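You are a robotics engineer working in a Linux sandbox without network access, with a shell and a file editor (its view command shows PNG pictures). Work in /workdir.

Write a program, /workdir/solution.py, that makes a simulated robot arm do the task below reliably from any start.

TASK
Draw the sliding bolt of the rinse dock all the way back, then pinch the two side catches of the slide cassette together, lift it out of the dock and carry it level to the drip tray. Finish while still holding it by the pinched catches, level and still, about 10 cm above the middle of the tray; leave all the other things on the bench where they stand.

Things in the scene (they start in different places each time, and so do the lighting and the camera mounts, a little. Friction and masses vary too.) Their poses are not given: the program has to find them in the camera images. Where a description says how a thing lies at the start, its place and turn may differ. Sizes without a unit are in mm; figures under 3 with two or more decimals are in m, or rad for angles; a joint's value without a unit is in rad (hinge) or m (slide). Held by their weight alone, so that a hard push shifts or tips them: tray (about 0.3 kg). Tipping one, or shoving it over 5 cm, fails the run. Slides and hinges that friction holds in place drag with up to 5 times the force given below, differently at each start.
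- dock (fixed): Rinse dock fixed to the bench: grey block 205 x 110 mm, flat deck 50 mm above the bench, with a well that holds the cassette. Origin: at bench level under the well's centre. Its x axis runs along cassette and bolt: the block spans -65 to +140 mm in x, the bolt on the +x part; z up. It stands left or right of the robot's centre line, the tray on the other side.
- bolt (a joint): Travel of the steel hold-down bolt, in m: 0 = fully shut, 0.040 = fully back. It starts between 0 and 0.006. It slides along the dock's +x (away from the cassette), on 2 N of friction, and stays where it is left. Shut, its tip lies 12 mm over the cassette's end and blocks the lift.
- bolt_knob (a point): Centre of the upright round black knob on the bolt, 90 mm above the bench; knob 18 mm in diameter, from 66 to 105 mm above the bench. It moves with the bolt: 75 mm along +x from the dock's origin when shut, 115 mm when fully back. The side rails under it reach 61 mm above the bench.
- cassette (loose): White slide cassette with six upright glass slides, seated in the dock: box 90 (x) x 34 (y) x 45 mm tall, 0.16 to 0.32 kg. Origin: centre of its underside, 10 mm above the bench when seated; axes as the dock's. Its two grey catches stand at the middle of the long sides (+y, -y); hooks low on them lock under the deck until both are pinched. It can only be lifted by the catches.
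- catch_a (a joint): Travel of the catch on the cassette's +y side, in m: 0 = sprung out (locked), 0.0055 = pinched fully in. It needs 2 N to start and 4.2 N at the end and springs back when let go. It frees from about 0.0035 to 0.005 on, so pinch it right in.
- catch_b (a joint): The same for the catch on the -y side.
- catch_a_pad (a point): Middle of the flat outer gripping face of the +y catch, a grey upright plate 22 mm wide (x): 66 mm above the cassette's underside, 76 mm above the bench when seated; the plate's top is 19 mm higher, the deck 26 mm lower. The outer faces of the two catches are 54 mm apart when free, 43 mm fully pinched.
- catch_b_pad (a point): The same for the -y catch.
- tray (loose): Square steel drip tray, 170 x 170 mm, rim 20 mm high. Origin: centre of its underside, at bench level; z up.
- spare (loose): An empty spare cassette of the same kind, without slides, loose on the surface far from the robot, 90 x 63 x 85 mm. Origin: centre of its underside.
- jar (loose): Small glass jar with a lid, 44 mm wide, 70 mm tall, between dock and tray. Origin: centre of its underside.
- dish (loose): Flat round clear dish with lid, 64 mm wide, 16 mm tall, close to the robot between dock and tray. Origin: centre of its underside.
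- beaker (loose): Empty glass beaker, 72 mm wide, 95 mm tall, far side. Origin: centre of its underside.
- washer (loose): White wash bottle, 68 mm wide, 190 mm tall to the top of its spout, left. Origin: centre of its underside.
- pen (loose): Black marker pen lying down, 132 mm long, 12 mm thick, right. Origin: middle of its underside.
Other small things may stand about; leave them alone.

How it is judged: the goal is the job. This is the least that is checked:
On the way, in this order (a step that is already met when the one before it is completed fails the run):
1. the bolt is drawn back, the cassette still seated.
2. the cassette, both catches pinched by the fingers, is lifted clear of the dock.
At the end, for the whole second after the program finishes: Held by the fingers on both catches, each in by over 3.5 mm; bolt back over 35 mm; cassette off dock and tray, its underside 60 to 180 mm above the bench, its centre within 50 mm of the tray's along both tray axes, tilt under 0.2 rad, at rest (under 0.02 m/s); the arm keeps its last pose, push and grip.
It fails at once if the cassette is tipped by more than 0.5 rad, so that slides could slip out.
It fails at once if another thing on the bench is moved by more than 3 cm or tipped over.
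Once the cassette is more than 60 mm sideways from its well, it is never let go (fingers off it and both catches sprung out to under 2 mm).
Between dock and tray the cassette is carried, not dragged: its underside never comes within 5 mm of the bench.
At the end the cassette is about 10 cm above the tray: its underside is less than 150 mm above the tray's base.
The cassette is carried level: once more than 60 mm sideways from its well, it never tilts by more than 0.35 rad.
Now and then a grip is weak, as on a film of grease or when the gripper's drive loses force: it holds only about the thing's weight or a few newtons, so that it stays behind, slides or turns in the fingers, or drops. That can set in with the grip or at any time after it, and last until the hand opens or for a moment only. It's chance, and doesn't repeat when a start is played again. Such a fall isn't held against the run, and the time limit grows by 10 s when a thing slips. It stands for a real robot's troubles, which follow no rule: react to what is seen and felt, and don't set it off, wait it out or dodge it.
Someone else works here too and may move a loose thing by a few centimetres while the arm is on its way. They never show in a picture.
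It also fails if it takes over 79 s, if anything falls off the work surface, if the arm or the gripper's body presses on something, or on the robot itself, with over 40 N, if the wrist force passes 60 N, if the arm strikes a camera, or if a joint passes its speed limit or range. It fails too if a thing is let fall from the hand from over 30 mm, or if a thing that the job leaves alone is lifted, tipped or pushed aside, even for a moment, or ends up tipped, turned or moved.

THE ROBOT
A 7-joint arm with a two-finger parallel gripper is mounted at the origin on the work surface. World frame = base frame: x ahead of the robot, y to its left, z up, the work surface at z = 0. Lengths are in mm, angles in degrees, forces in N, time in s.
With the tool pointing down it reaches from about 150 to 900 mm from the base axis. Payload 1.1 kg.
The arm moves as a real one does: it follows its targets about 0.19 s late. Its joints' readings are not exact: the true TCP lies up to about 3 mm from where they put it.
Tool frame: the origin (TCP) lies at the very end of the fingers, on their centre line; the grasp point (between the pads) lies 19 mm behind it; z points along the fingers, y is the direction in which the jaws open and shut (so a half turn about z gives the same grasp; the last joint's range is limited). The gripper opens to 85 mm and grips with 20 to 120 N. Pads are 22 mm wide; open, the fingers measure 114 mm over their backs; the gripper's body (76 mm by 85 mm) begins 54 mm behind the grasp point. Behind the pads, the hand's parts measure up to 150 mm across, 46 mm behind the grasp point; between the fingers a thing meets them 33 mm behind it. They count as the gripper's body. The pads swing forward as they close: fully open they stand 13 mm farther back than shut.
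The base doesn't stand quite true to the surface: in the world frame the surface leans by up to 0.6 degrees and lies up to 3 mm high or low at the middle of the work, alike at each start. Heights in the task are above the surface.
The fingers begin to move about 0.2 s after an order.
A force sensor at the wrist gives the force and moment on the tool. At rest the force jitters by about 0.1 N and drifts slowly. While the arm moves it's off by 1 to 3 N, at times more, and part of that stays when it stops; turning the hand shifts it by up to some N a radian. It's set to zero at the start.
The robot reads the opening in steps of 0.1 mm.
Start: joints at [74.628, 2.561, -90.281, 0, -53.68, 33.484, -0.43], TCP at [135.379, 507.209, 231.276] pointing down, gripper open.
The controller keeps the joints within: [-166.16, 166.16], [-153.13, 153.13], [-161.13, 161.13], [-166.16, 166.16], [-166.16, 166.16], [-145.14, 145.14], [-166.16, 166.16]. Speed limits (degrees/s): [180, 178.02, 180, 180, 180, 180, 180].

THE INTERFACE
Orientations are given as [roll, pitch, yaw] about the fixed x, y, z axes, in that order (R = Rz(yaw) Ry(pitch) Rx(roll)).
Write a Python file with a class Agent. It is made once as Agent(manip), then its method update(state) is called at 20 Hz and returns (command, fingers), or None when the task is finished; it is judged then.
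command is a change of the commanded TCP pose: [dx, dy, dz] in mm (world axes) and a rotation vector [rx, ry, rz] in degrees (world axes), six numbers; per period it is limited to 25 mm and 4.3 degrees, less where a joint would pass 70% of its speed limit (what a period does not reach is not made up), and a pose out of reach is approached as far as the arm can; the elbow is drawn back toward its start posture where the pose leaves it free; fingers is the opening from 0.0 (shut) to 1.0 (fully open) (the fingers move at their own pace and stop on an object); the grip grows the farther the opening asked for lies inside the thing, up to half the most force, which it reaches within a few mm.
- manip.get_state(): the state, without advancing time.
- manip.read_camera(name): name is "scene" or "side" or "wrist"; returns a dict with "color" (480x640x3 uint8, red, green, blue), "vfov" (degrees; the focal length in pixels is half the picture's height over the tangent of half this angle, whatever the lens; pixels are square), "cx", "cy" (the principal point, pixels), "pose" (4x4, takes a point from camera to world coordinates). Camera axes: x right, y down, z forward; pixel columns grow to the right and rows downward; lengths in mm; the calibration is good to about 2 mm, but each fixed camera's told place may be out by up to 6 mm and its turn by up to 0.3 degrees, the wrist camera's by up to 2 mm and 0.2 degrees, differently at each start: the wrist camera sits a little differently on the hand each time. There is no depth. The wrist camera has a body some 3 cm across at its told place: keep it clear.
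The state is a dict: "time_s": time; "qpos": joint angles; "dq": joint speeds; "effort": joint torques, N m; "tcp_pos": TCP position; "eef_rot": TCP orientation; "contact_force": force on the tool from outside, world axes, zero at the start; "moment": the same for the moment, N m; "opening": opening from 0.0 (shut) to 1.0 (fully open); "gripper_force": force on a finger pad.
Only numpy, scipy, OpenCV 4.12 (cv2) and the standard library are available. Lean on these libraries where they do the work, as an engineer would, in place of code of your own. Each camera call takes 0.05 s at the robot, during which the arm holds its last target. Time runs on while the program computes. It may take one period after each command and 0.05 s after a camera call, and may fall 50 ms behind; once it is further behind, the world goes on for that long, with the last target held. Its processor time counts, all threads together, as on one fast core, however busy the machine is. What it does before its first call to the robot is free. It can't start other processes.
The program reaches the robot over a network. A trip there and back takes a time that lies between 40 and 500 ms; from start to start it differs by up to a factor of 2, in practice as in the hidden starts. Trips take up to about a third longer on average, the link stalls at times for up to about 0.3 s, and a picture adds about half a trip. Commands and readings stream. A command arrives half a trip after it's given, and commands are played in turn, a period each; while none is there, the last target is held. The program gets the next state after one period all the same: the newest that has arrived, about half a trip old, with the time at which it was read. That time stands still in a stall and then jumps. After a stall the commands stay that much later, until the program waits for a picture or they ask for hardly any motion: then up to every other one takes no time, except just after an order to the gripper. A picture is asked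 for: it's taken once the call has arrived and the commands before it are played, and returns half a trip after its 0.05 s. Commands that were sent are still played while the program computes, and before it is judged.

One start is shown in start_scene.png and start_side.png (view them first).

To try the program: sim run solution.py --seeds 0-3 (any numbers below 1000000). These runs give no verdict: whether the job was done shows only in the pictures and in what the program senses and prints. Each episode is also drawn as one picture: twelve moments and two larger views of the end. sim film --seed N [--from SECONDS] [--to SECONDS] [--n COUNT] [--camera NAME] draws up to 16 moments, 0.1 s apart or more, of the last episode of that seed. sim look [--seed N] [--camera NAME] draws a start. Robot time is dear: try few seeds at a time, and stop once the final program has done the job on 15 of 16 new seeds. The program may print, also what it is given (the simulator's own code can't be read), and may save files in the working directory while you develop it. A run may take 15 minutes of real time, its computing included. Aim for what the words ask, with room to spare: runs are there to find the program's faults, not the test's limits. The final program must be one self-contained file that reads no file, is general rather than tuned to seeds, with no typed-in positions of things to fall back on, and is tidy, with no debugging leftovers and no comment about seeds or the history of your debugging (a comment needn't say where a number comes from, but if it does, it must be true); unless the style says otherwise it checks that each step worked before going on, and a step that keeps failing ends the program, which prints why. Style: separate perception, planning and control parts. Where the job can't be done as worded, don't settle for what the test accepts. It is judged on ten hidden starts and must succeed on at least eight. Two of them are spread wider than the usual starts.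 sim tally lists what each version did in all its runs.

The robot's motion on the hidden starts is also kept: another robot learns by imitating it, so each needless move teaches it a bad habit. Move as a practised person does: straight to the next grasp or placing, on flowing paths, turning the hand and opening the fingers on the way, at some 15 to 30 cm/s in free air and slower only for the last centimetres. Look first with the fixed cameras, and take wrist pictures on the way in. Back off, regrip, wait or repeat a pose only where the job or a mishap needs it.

```bash
cd /workdir; ls -la; sim --help; nproc; python3 -V
```

View /workdir/start_scene.png

View /workdir/start_side.png

```text
total 816
drwxr-xr-x  3 agent agent   4096 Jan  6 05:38 .
drwxr-xr-x 23 root  root    4096 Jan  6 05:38 ..
drwxr-xr-x  2 agent agent   4096 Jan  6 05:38 pics
-rw-r--r--  1 agent agent 397147 Jan  1  1970 start_scene.png
-rw-r--r--  1 agent agent 422372 Jan  1  1970 start_side.png
usage: sim [-h] {run,look,film,tally} ...

positional arguments:
  {run,look,film,tally}

options:
  -h, --help            show this help message and exit
4
Python 3.13.15
```

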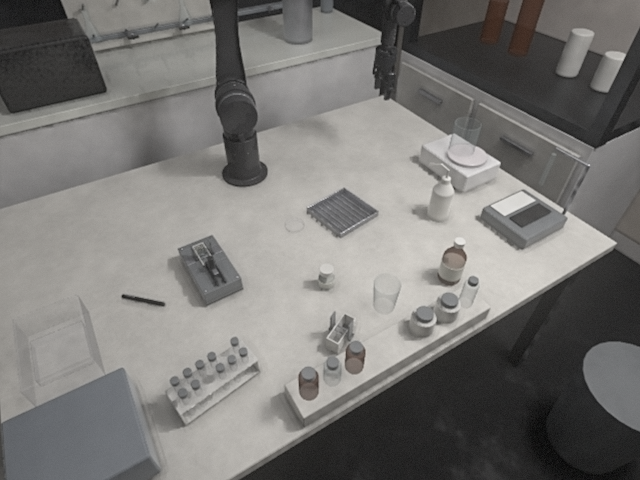

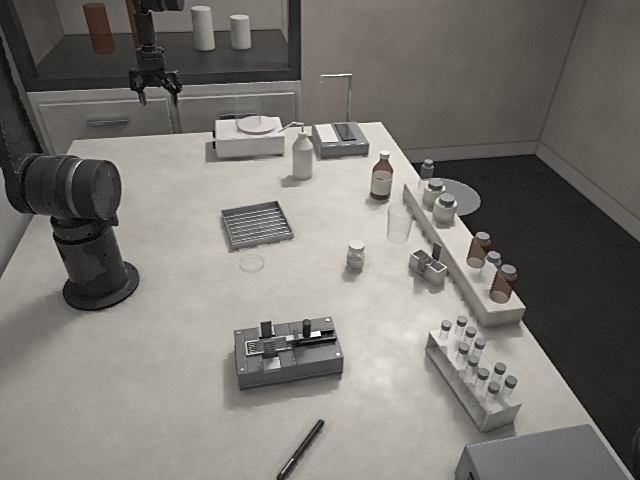

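```bash
cd /workdir; for c in run look film tally; do sim $c --help; done; ls pics; python3 -c "import matplotlib" ; python3 -m pip list 2>/dev/null; for s in 1 2 3; do sim look --seed $s; done
```

```text
usage: sim run [-h] [--seeds SEEDS] [--film] program

positional arguments:
  program

options:
  -h, --help     show this help message and exit
  --seeds SEEDS
  --film
usage: sim look [-h] [--seed SEED] [--camera CAMERA]

options:
  -h, --help       show this help message and exit
  --seed SEED
  --camera CAMERA
usage: sim film [-h] [--seed SEED] [--from START] [--to STOP] [--n N]
                [--camera CAMERA]

options:
  -h, --help       show this help message and exit
  --seed SEED
  --from START
  --to STOP
  --n N
  --camera CAMERA
usage: sim tally [-h] [program]

positional arguments:
  program

options:
  -h, --help  show this help message and exit
picture: /workdir/pics/look_1.png
picture: /workdir/pics/look_2.png
picture: /workdir/pics/look_3.png
Traceback (most recent call last):
  File "<string>", line 1, in <module>
    import matplotlib
ModuleNotFoundError: No module named 'matplotlib'
```

View /workdir/pics/look_1.png

View /workdir/pics/look_2.png

View /workdir/pics/look_3.png

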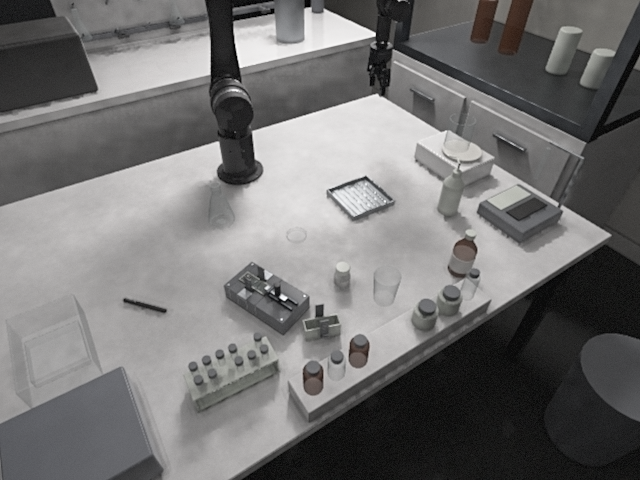

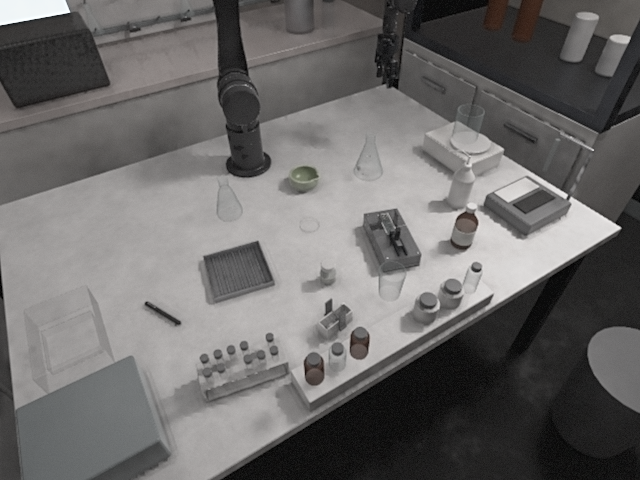

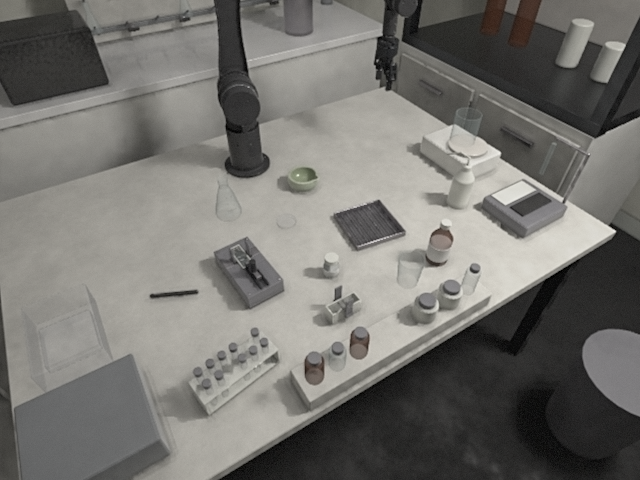

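```bash
cd /workdir; mkdir -p data dev; cat > dev/probe0.py <<'E'
import numpy as np, pickle, time, os, glob
class Agent:
    def __init__(s, m):
        s.m=m
    def update(s, st):
        d={'state':st}
        for c in ('scene','side','wrist'):
            d[c]=s.m.read_camera(c); print(c, s.m.get_state()['time_s'])
        fn='/workdir/data/start_%d.pkl'%(time.time_ns())
        pickle.dump(d,open(fn,'wb')); print(fn)
        print(st); 
        for c in ('scene','side','wrist'): print({k:v for k,v in d[c].items() if k!='color'})
        return None
E
time sim run dev/probe0.py --seeds 0-1; ls data pics
```

```text
seed 0: ran (1.97 s)
  peaks (forces smoothed over 0.04 s; joint_speed as a share of its limit): {'wrist_N': 0.02, 'joint_speed': 0.0}
  printed:
    scene 0.1667
    side 0.3833
    wrist 0.6083
    /workdir/data/start_1799213967857756061.pkl
    {'time_s': 0.0, 'qpos': array([ 7.46275537e+01,  2.59022908e+00, -9.03288560e+01,  4.32558107e-03,
           -5.36821514e+01,  3.34831055e+01, -4.29396311e-01]), 'dq': array([-0.07496304, -0.03703863, -0.03127645,  0.02346871, -0.02735688,
            0.03255154,  0.02164018]), 'effort': array([-2.67152779e-02, -2.32307163e+01,  2.13933432e+01, -6.67411890e-01,
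            1.50756843e+00,  1.69336762e-02,  5.49379473e-02]), 'tcp_pos': array([135.245655  , 506.83466528, 230.58303935]), 'eef_rot': array([-1.79995048e+02,  8.43072597e-02,  7.50567365e+01]), 'contact_force': array([0., 0., 0.]), 'moment': array([-0.00409371, -0.00264797, -0.0061576 ]), 'gripper_force': 0.0, 'opening': 1.000526932084309}
    {'vfov': 58.50167497693157, 'cx': 318.0691847345141, 'cy': 238.0831579150353, 'pose': array([[ 5.19667520e-01,  6.07689061e-01, -6.00549477e-01,
             1.27646304e+03],
           [ 8.54324960e-01, -3.62503657e-01,  3.72451288e-01,
            -4.63316461e+02],
           [ 8.63319176e-03, -7.06615245e-01, -7.07545309e-01,
             9.59568593e+02],
           [ 0.00000000e+00,  0.00000000e+00,  0.00000000e+00,
             1.00000000e+00]])}
    {'vfov': 54.624808504552725, 'cx': 318.09363600965634, 'cy': 237.4112462484937, 'pose': array([[ 9.78054572e-01, -1.15270735e-01,  1.73556653e-01,
             3.43451944e+02],
           [-2.08193092e-01, -5.72919158e-01,  7.92729005e-01,
            -9.15681364e+02],
           [ 8.05547621e-03, -8.11465524e-01, -5.84344773e-01,
             7.44970277e+02],
           [ 0.00000000e+00,  0.00000000e+00,  0.00000000e+00,
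             1.00000000e+00]])}
    {'vfov': 52.218310921689714, 'cx': 323.5995926122545, 'cy': 240.53293254706006, 'pose': array([[ 9.66089749e-01, -2.49390275e-01, -6.68960966e-02,
             1.27758616e+02],
           [-2.58205640e-01, -9.32431458e-01, -2.52787309e-01,
             5.76233553e+02],
           [ 6.66671716e-04,  2.61488178e-01, -9.65206449e-01,
             3.74063094e+02],
           [ 0.00000000e+00,  0.00000000e+00,  0.00000000e+00,
             1.00000000e+00]])}
seed 1: ran (1.96 s)
  peaks (forces smoothed over 0.04 s; joint_speed as a share of its limit): {'wrist_N': 0.02, 'joint_speed': 0.0}
  printed:
    scene 0.1583
    side 0.3917
    wrist 0.6
    /workdir/data/start_1799213967058991471.pkl
    {'time_s': 0.0, 'qpos': array([ 7.46277622e+01,  2.59042020e+00, -9.03291469e+01,  4.11799214e-03,
           -5.36820925e+01,  3.34836571e+01, -4.29808525e-01]), 'dq': array([-0.06553753, -0.01310121,  0.09169764,  0.07922957, -0.01926596,
           -0.01637422,  0.04010647]), 'effort': array([-1.87043549e-02, -2.31711075e+01,  2.14219994e+01, -5.96454191e-01,
            1.56066726e+00,  3.98276606e-02,  5.40046326e-02]), 'tcp_pos': array([135.2439485 , 506.83003535, 230.57882368]), 'eef_rot': array([-1.79995247e+02,  8.52834325e-02,  7.50573676e+01]), 'contact_force': array([0., 0., 0.]), 'moment': array([ 0.00607638, -0.01390247,  0.00411319]), 'gripper_force': 0.0, 'opening': 1.000526932084309}
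    {'vfov': 58.50167497693157, 'cx': 318.0691847345141, 'cy': 238.0831579150353, 'pose': array([[ 5.39445480e-01,  5.84045714e-01, -6.06538687e-01,
             1.27933545e+03],
           [ 8.41919333e-01, -3.62959729e-01,  3.99289459e-01,
            -4.84540457e+02],
           [ 1.30541802e-02, -7.26051541e-01, -6.87516363e-01,
             9.21094557e+02],
           [ 0.00000000e+00,  0.00000000e+00,  0.00000000e+00,
             1.00000000e+00]])}
    {'vfov': 54.624808504552725, 'cx': 318.09363600965634, 'cy': 237.4112462484937, 'pose': array([[ 9.73346205e-01, -1.52767756e-01,  1.71053145e-01,
             3.42988931e+02],
           [-2.28324959e-01, -5.75371380e-01,  7.85376017e-01,
            -9.01423838e+02],
           [-2.15610477e-02, -8.03498468e-01, -5.94916241e-01,
             7.59458294e+02],
           [ 0.00000000e+00,  0.00000000e+00,  0.00000000e+00,
             1.00000000e+00]])}
    {'vfov': 52.218310921689714, 'cx': 323.5995926122545, 'cy': 240.53293254706006, 'pose': array([[ 9.66089749e-01, -2.49390275e-01, -6.68960966e-02,
             1.27760454e+02],
           [-2.58205640e-01, -9.32431458e-01, -2.52787309e-01,
             5.76232871e+02],
           [ 6.66671716e-04,  2.61488178e-01, -9.65206449e-01,
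             3.74064085e+02],
           [ 0.00000000e+00,  0.00000000e+00,  0.00000000e+00,
             1.00000000e+00]])}
2 run
data:
start_1799213967058991471.pkl
start_1799213967857756061.pkl

pics:
look_1.png
look_2.png
look_3.png

real	0m5.013s
user	0m0.026s
sys	0m0.005s
```

```bash
cd /workdir; rm data/*; cat > dev/run.py <<'E'
import sys,subprocess,re,os
prog,seeds=sys.argv[1:3]
out=subprocess.run(['sim','run',prog,'--seeds',seeds]+sys.argv[3:],capture_output=True,text=True); t=out.stdout+out.stderr
seed=None
for l in t.splitlines():
    m=re.match(r'seed (\d+)',l)
    if m: seed=m.group(1)
    m=re.search(r'(/workdir/data/([a-z]+)_\d{12,}\.pkl)',l)
    if m and os.path.exists(m.group(1)): os.rename(m.group(1),f'/workdir/data/{m.group(2)}_{seed}.pkl'); continue
    print(l)
E
sed -i '/print(st)/d;/for c in .*print({k/d;s/; print(c, s.m.get_state.*//' dev/probe0.py; python3 dev/run.py dev/probe0.py 0-19 | grep -v -e peaks -e printed; ls data
cat > dev/mont.py <<'E'
import pickle,cv2,numpy as np
for c in ('scene','side'):
    ims=[pickle.load(open(f'data/start_{s}.pkl','rb'))[c]['color'][...,::-1] for s in range(20)]
    ims=[i[130:420,150:550] for i in ims]
    cv2.imwrite(f'pics/m_{c}.png',np.vstack([np.hstack(ims[r*4:r*4+4]) for r in range(5)]))
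cv2.imwrite('pics/w.png',pickle.load(open(f'data/start_0.pkl','rb'))['wrist']['color'][...,::-1])
E
python3 dev/mont.py
```

View /workdir/pics/m_scene.png

View /workdir/pics/m_side.png

View /workdir/pics/w.png

```text
seed 0: ran (1.97 s)
seed 1: ran (1.96 s)
seed 2: ran (1.75 s)
seed 3: ran (1.84 s)
seed 4: ran (1.85 s)
seed 5: ran (1.93 s)
seed 6: ran (1.75 s)
seed 7: ran (1.89 s)
seed 8: ran (1.94 s)
seed 9: ran (1.79 s)
seed 10: ran (1.75 s)
seed 11: ran (1.92 s)
seed 12: ran (1.95 s)
seed 13: ran (1.86 s)
seed 14: ran (1.99 s)
seed 15: ran (1.92 s)
seed 16: ran (1.78 s)
seed 17: ran (1.97 s)
seed 18: ran (1.96 s)
seed 19: ran (1.88 s)
20 run
start_0.pkl
start_1.pkl
start_10.pkl
start_11.pkl
start_12.pkl
start_13.pkl
start_14.pkl
start_15.pkl
start_16.pkl
start_17.pkl
start_18.pkl
start_19.pkl
start_2.pkl
start_3.pkl
start_4.pkl
start_5.pkl
start_6.pkl
start_7.pkl
start_8.pkl
start_9.pkl
```

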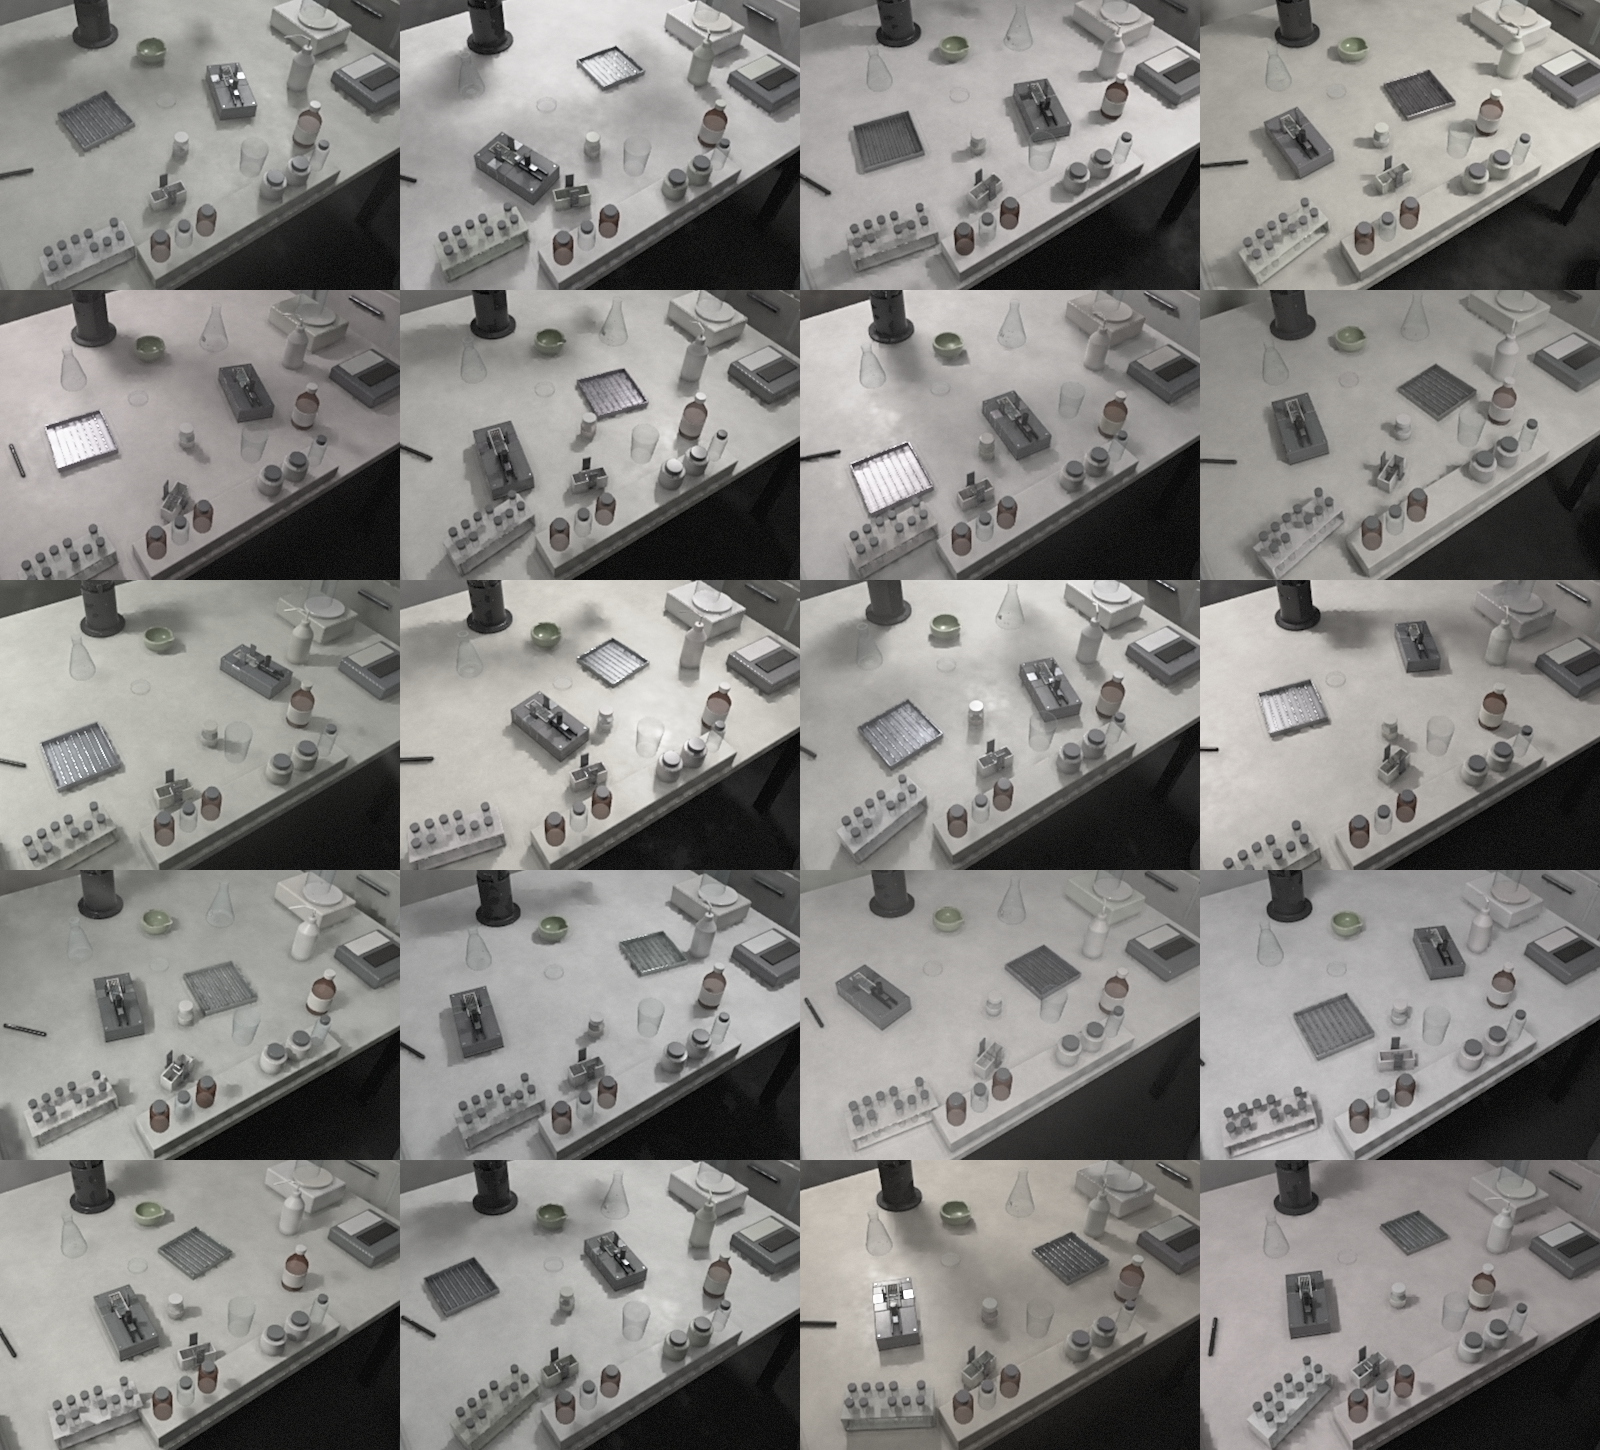

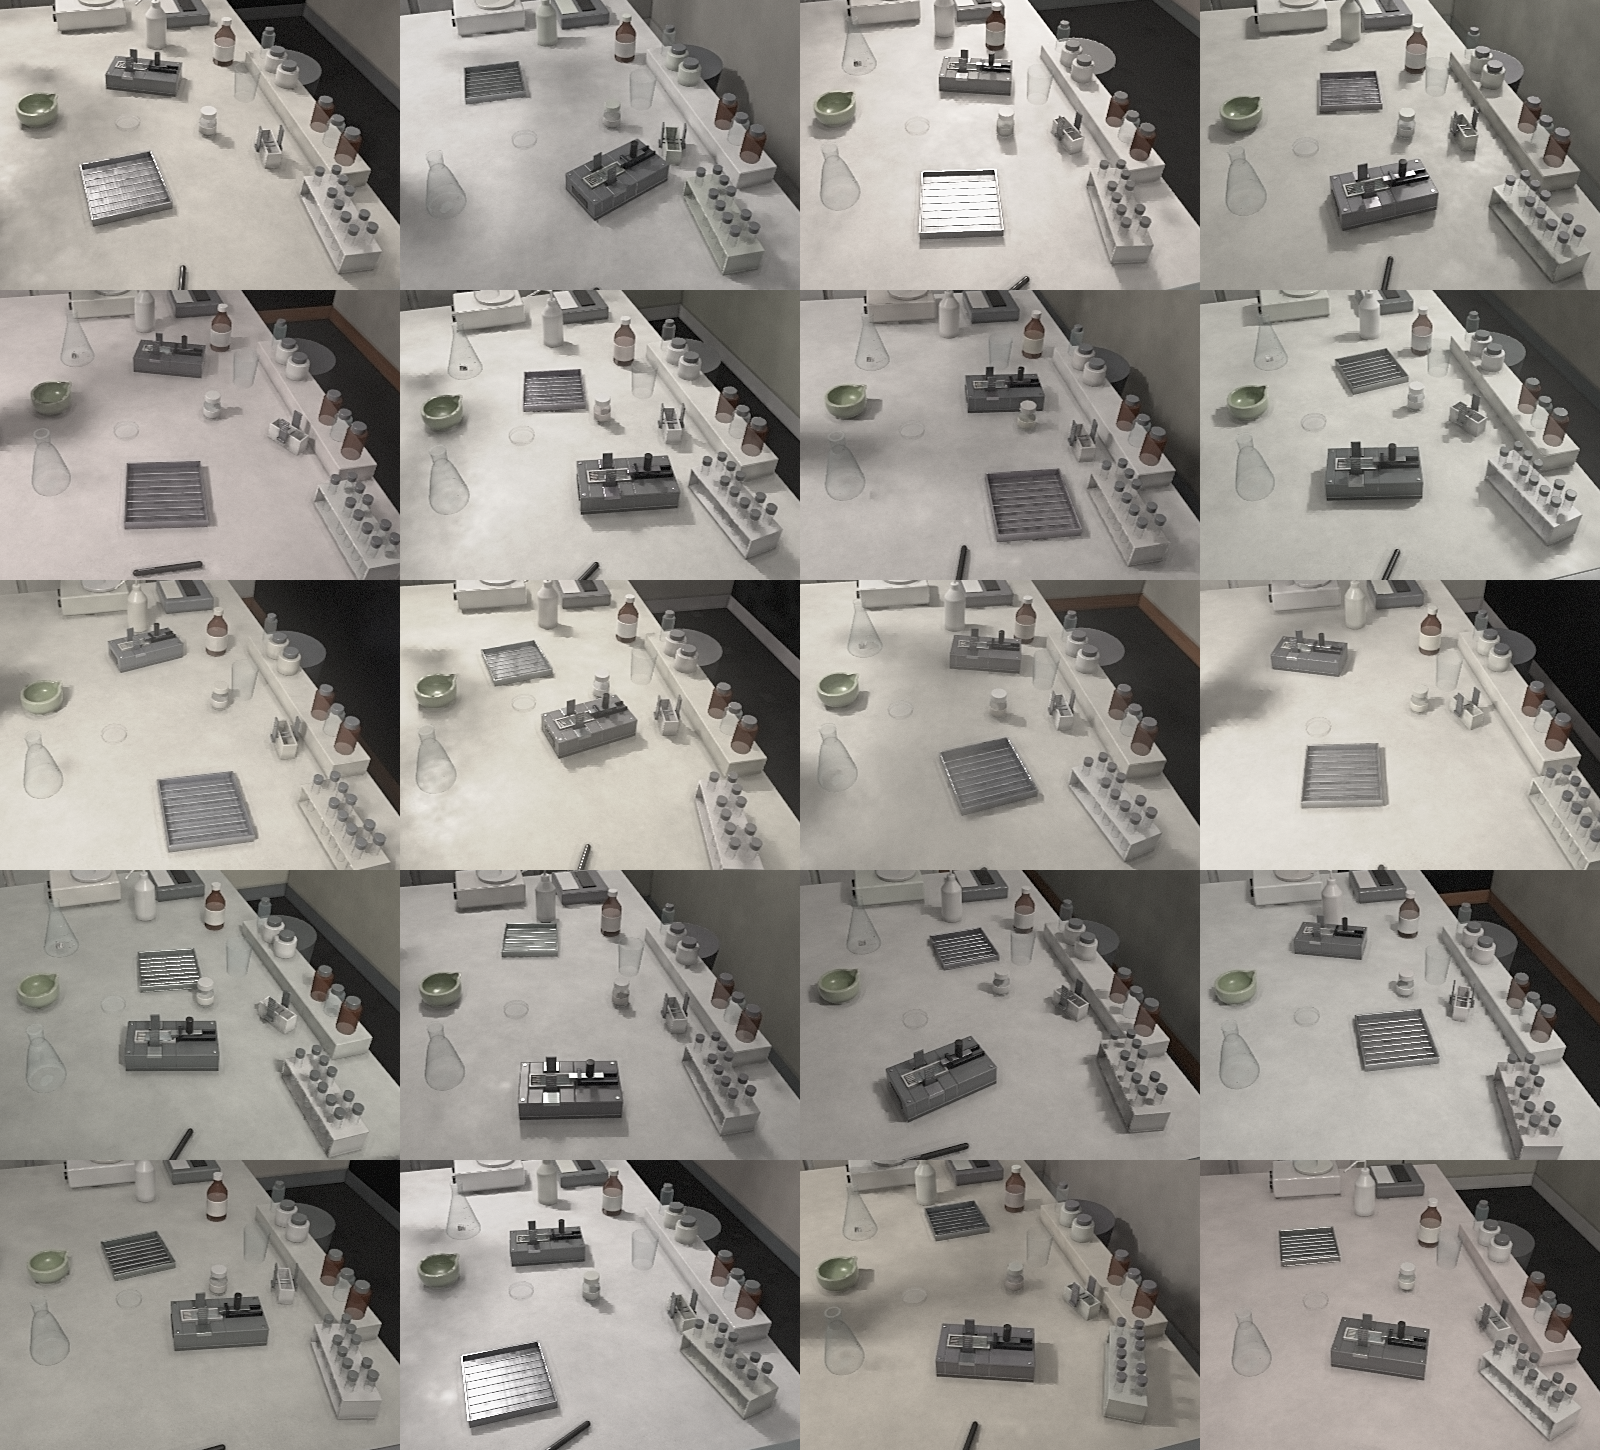

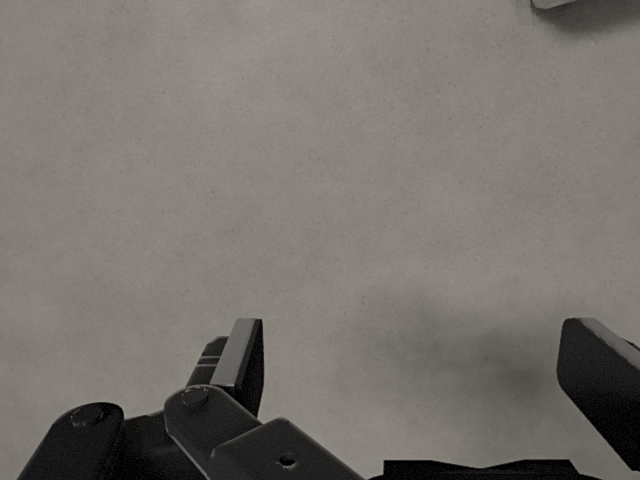

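```bash
cd /workdir; cat > dev/util.py <<'E'
import pickle,cv2,numpy as np
def load(n): return pickle.load(open(f'/workdir/data/{n}.pkl','rb'))
def proj(c,P):
    T=c['pose']; q=(np.asarray(P)-T[:3,3])@T[:3,:3]; f=240/np.tan(np.radians(c['vfov']/2))
    return q[...,:2]/q[...,2:]*f+[c['cx'],c['cy']]
def rect(c,z,x0,x1,y0,y1,s,yaw=0,o=(0,0)):
    X,Y=np.meshgrid(np.arange(x0,x1,s),np.arange(y1,y0,-s)); a=np.radians(yaw)
    X,Y=o[0]+X*np.cos(a)-Y*np.sin(a),o[1]+X*np.sin(a)+Y*np.cos(a)
    uv=proj(c,np.dstack([X,Y,0*X+z])).astype('f4'); return cv2.remap(c['color'][...,::-1],uv[...,0],uv[...,1],cv2.INTER_CUBIC)
E
cat > dev/t1.py <<'E'
from util import *
d=load('start_1')
ims=[rect(d[c],z,0,900,-700,700,1.5) for z in (50,) for c in ('scene','side')]
ims.append(cv2.addWeighted(*[rect(d[c],0,0,900,-700,700,1.5)[None][0] if i%2==0 else .5 for i,c in enumerate(('scene',0,'side',0))],0))
for im in ims:
    for x in range(0,900,100): cv2.putText(im,str(x),(int(x/1.5),12),0,.4,(0,0,255))
    for y in range(-600,700,100): cv2.putText(im,str(y),(0,int((700-y)/1.5)),0,.4,(0,0,255))
cv2.imwrite('../pics/t.png',np.hstack(ims))
E
cd dev; python3 t1.py
```

View /workdir/pics/t.png

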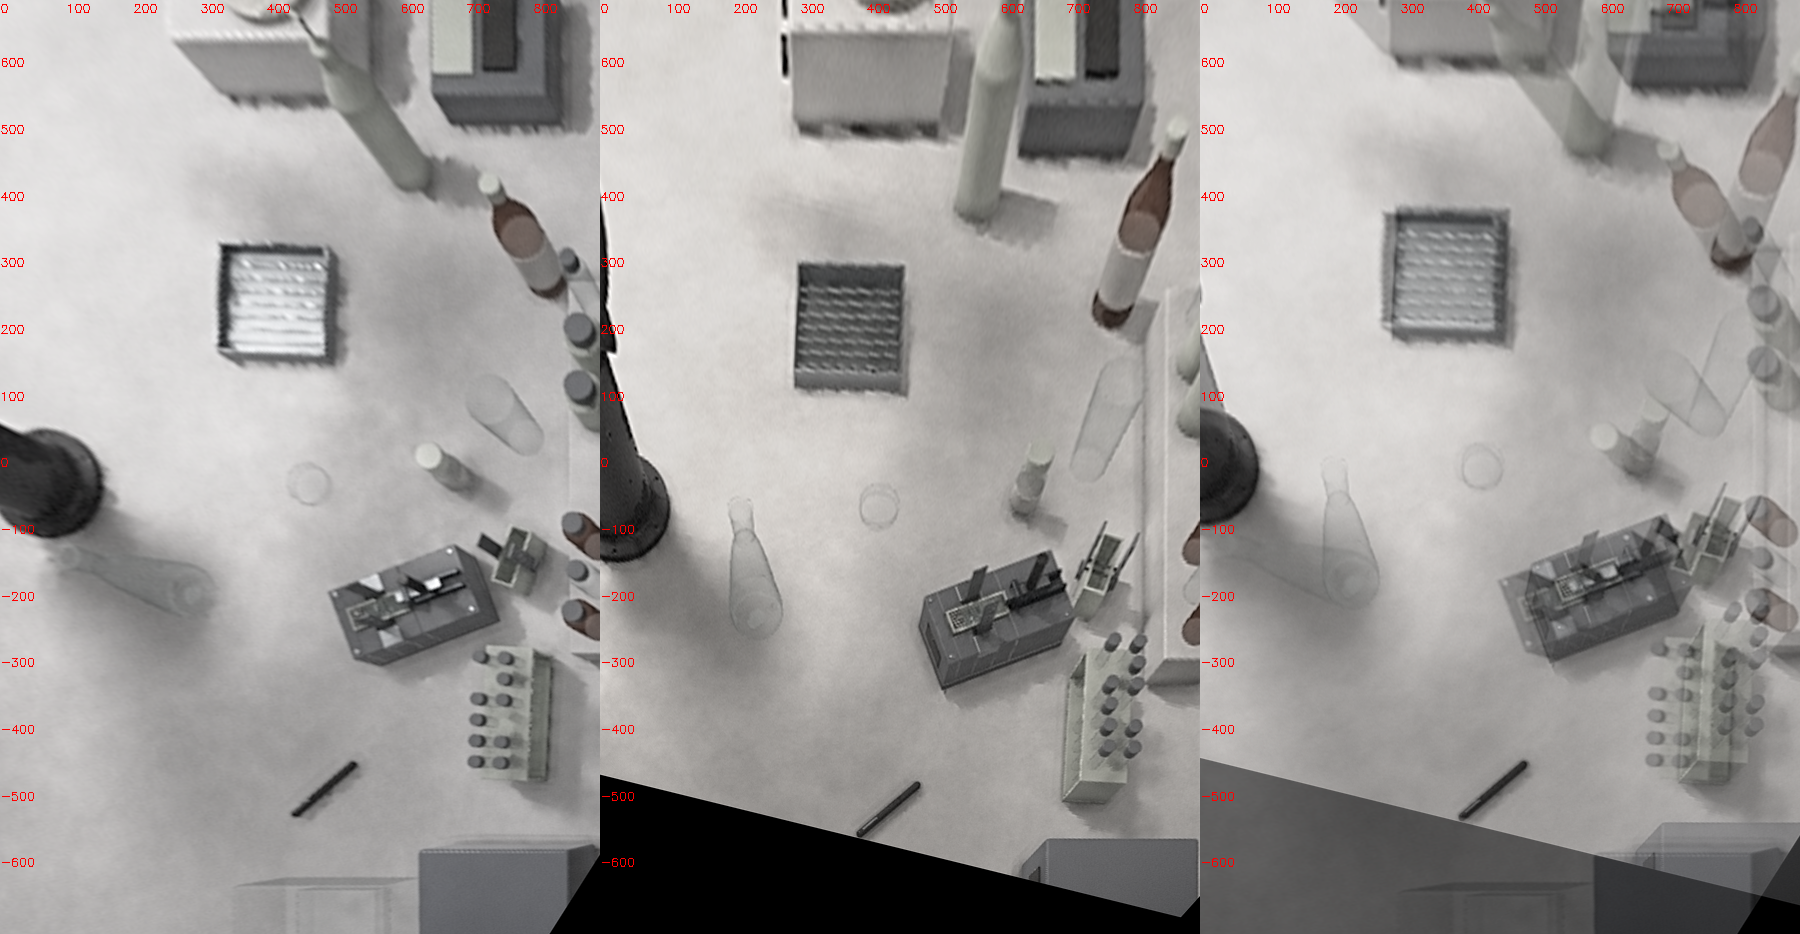

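```bash
cd /workdir/dev; cat > coarse.py <<'E'
import numpy as np, cv2
cv2.setNumThreads(1)
class View:
    def __init__(self, shot):
        self.rgb = shot["color"]
        self.grey = np.log(cv2.cvtColor(self.rgb, cv2.COLOR_RGB2GRAY).astype(np.float32) + 12.0)
        self.rot, self.eye = shot["pose"][:3, :3], shot["pose"][:3, 3]
        self.focal = 0.5 * self.grey.shape[0] / np.tan(np.radians(shot["vfov"]) / 2)
        self.K = np.array([[self.focal, 0, shot["cx"]], [0, self.focal, shot["cy"]], [0, 0, 1]])
    def project(self, p):
        q = (p - self.eye) @ self.rot @ self.K.T
        return q[..., :2] / q[..., 2:]
    def plan_view(self, corner, u, v, size):
        H = self.K @ self.rot.T @ np.column_stack([u, v, corner - self.eye])
        return cv2.warpPerspective(self.grey, H, size, flags=cv2.INTER_LINEAR | cv2.WARP_INVERSE_MAP, borderMode=cv2.BORDER_REPLICATE)
def rot_z(a):
    c,s=np.cos(a),np.sin(a); return np.array([[c,-s,0],[s,c,0],[0,0,1.]])
CELL=4.0
def outline_scores(view, dims, centre, yaw, n):
    R=rot_z(yaw); corner=np.array([*centre,0.])-R@[n//2*CELL,n//2*CELL,0]
    eye=(view.eye-corner)@R/CELL
    foot,top=(view.plan_view(corner+[0,0,z],R[:,0]*CELL,R[:,1]*CELL,(n,n)) for z in (0,dims[2]))
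    total=0
    idx=np.arange(n)
    for axis in (0,1):
        half=int(round(dims[axis]/2/CELL)); run=int(dims[1-axis]/CELL/2*0.95)//1|1
        e=[]
        for im in (foot,top):
            im=im if axis==1 else im.T
            g=cv2.Sobel(np.ascontiguousarray(im),cv2.CV_32F,0,1,ksize=1)
            e.append(np.sqrt(np.abs(cv2.blur(np.clip(g,-.4,.4),(run,1)))))
        side=0
        for sign in (-1,1):
            facing=(sign*(eye[axis]-idx)>0)[:,None]
            side=side+np.roll(np.where(facing,0.6*e[0]+0.4*e[1],e[1]),-sign*half,0)
        side=np.roll(side,run//2,1)+np.roll(side,-(run//2),1)
        total=total+(side if axis==1 else side.T)
    return total/8
def find_box(views,dims,yaws,centre,reach,allowed):
    n=2*int((reach+max(dims)/2)/CELL)+1
    g=(np.arange(n)-n//2)*CELL; U,V=np.meshgrid(g,g); near=np.hypot(U,V)<reach
    best=(-1,)
    for yaw in yaws:
        maps=[outline_scores(v,dims,centre,yaw,n) for v in views]
        s=sum(cv2.dilate(m,np.ones((3,3),np.uint8))*.8+m*.2 for m in maps)/len(views)
        X=centre[0]+U*np.cos(yaw)-V*np.sin(yaw);Y=centre[1]+U*np.sin(yaw)+V*np.cos(yaw)
        s=np.where(near&allowed(X,Y),s,0)
        k=s.argmax()
        if s.flat[k]>best[0]: best=(s.flat[k],X.flat[k],Y.flat[k],yaw)
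    return best
if __name__=='__main__':
    from util import *
    import time
    outs=[]
    for s in range(20):
        d=load(f'start_{s}'); vs=[View(d[c]) for c in ('scene','side')]
        t=time.process_time(); r={}
        for name,dims,yaws in (('dock',(205,110,50),np.arange(-90,90,5)),('tray',(170,170,20),np.arange(-45,45,5))):
            for sg in (1,-1):
                r[name,sg]=find_box(vs,dims,np.radians(yaws),(470,sg*240),250,lambda X,Y:sg*Y>30)
        sg=max((1,-1),key=lambda g:r['dock',g][0]+r['tray',-g][0])
        D,T=r['dock',sg],r['tray',-sg]
        print(s,'%.2f'%(time.process_time()-t),'dock %.2f (%.2f) %4.0f %4.0f %3.0f'%(D[0],r['dock',-sg][0],D[1],D[2],np.degrees(D[3])),'tray %.2f (%.2f) %4.0f %4.0f %3.0f'%(T[0],r['tray',sg][0],T[1],T[2],np.degrees(T[3])))
        row=[]
        for B,dims in ((D,(205,110,50)),(T,(170,170,20))):
            for c in ('scene','side'):
                im=rect(d[c],dims[2],-140,140,-120,120,1.4,np.degrees(B[3]),B[1:3]); h,w=im.shape[:2]
                cv2.rectangle(im,(int((140-dims[0]/2)/1.4),int((120-dims[1]/2)/1.4)),(int((140+dims[0]/2)/1.4),int((120+dims[1]/2)/1.4)),(0,0,255),1); row.append(im)
        outs.append(np.hstack(row))
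    cv2.imwrite('../pics/t.png',np.vstack([np.hstack(outs[i:i+2]) for i in range(0,20,2)]))
E
python3 coarse.py
```

View /workdir/pics/t.png

```text
0 0.31 dock 0.43 (0.31)  519  235 -20 tray 0.52 (0.33)  405 -185   5
1 0.29 dock 0.51 (0.33)  602 -205  20 tray 0.59 (0.33)  374  272   0
2 0.28 dock 0.53 (0.30)  623  193 -20 tray 0.54 (0.42)  476 -249 -10
3 0.29 dock 0.50 (0.33)  513 -232   5 tray 0.54 (0.33)  521  179  -5
4 0.28 dock 0.52 (0.33)  566  269 -20 tray 0.54 (0.32)  465 -248  -5
5 0.29 dock 0.54 (0.37)  600 -243 -10 tray 0.58 (0.34)  527  169 -10
6 0.30 dock 0.54 (0.39)  646  100  -5 tray 0.54 (0.32)  615 -285  -5
7 0.30 dock 0.51 (0.33)  481 -214 -15 tray 0.54 (0.35)  573  213   5
8 0.30 dock 0.40 (0.33)  533  298  15 tray 0.48 (0.30)  559 -320  -5
9 0.29 dock 0.51 (0.37)  580  -78  15 tray 0.56 (0.32)  436  246  10
10 0.31 dock 0.47 (0.34)  644  239 -15 tray 0.47 (0.30)  551 -214  10
11 0.30 dock 0.46 (0.32)  382  268 -20 tray 0.48 (0.31)  416 -198 -10
12 0.27 dock 0.43 (0.30)  503 -162 -15 tray 0.40 (0.35)  570  141 -10
13 0.26 dock 0.51 (0.32)  479 -282 -10 tray 0.52 (0.36)  497  345 -10
14 0.27 dock 0.50 (0.33)  427 -251  15 tray 0.49 (0.33)  577  257   5
15 0.28 dock 0.54 (0.32)  502  305 -20 tray 0.53 (0.34)  583 -137  -5
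16 0.27 dock 0.49 (0.35)  604 -179  -5 tray 0.53 (0.34)  462  145  10
17 0.27 dock 0.54 (0.36)  516  172  -5 tray 0.50 (0.37)  353 -282   5
18 0.28 dock 0.46 (0.37)  531 -237 -20 tray 0.51 (0.30)  594  336   0
19 0.28 dock 0.55 (0.35)  509 -190 -20 tray 0.54 (0.36)  374  276   0
```

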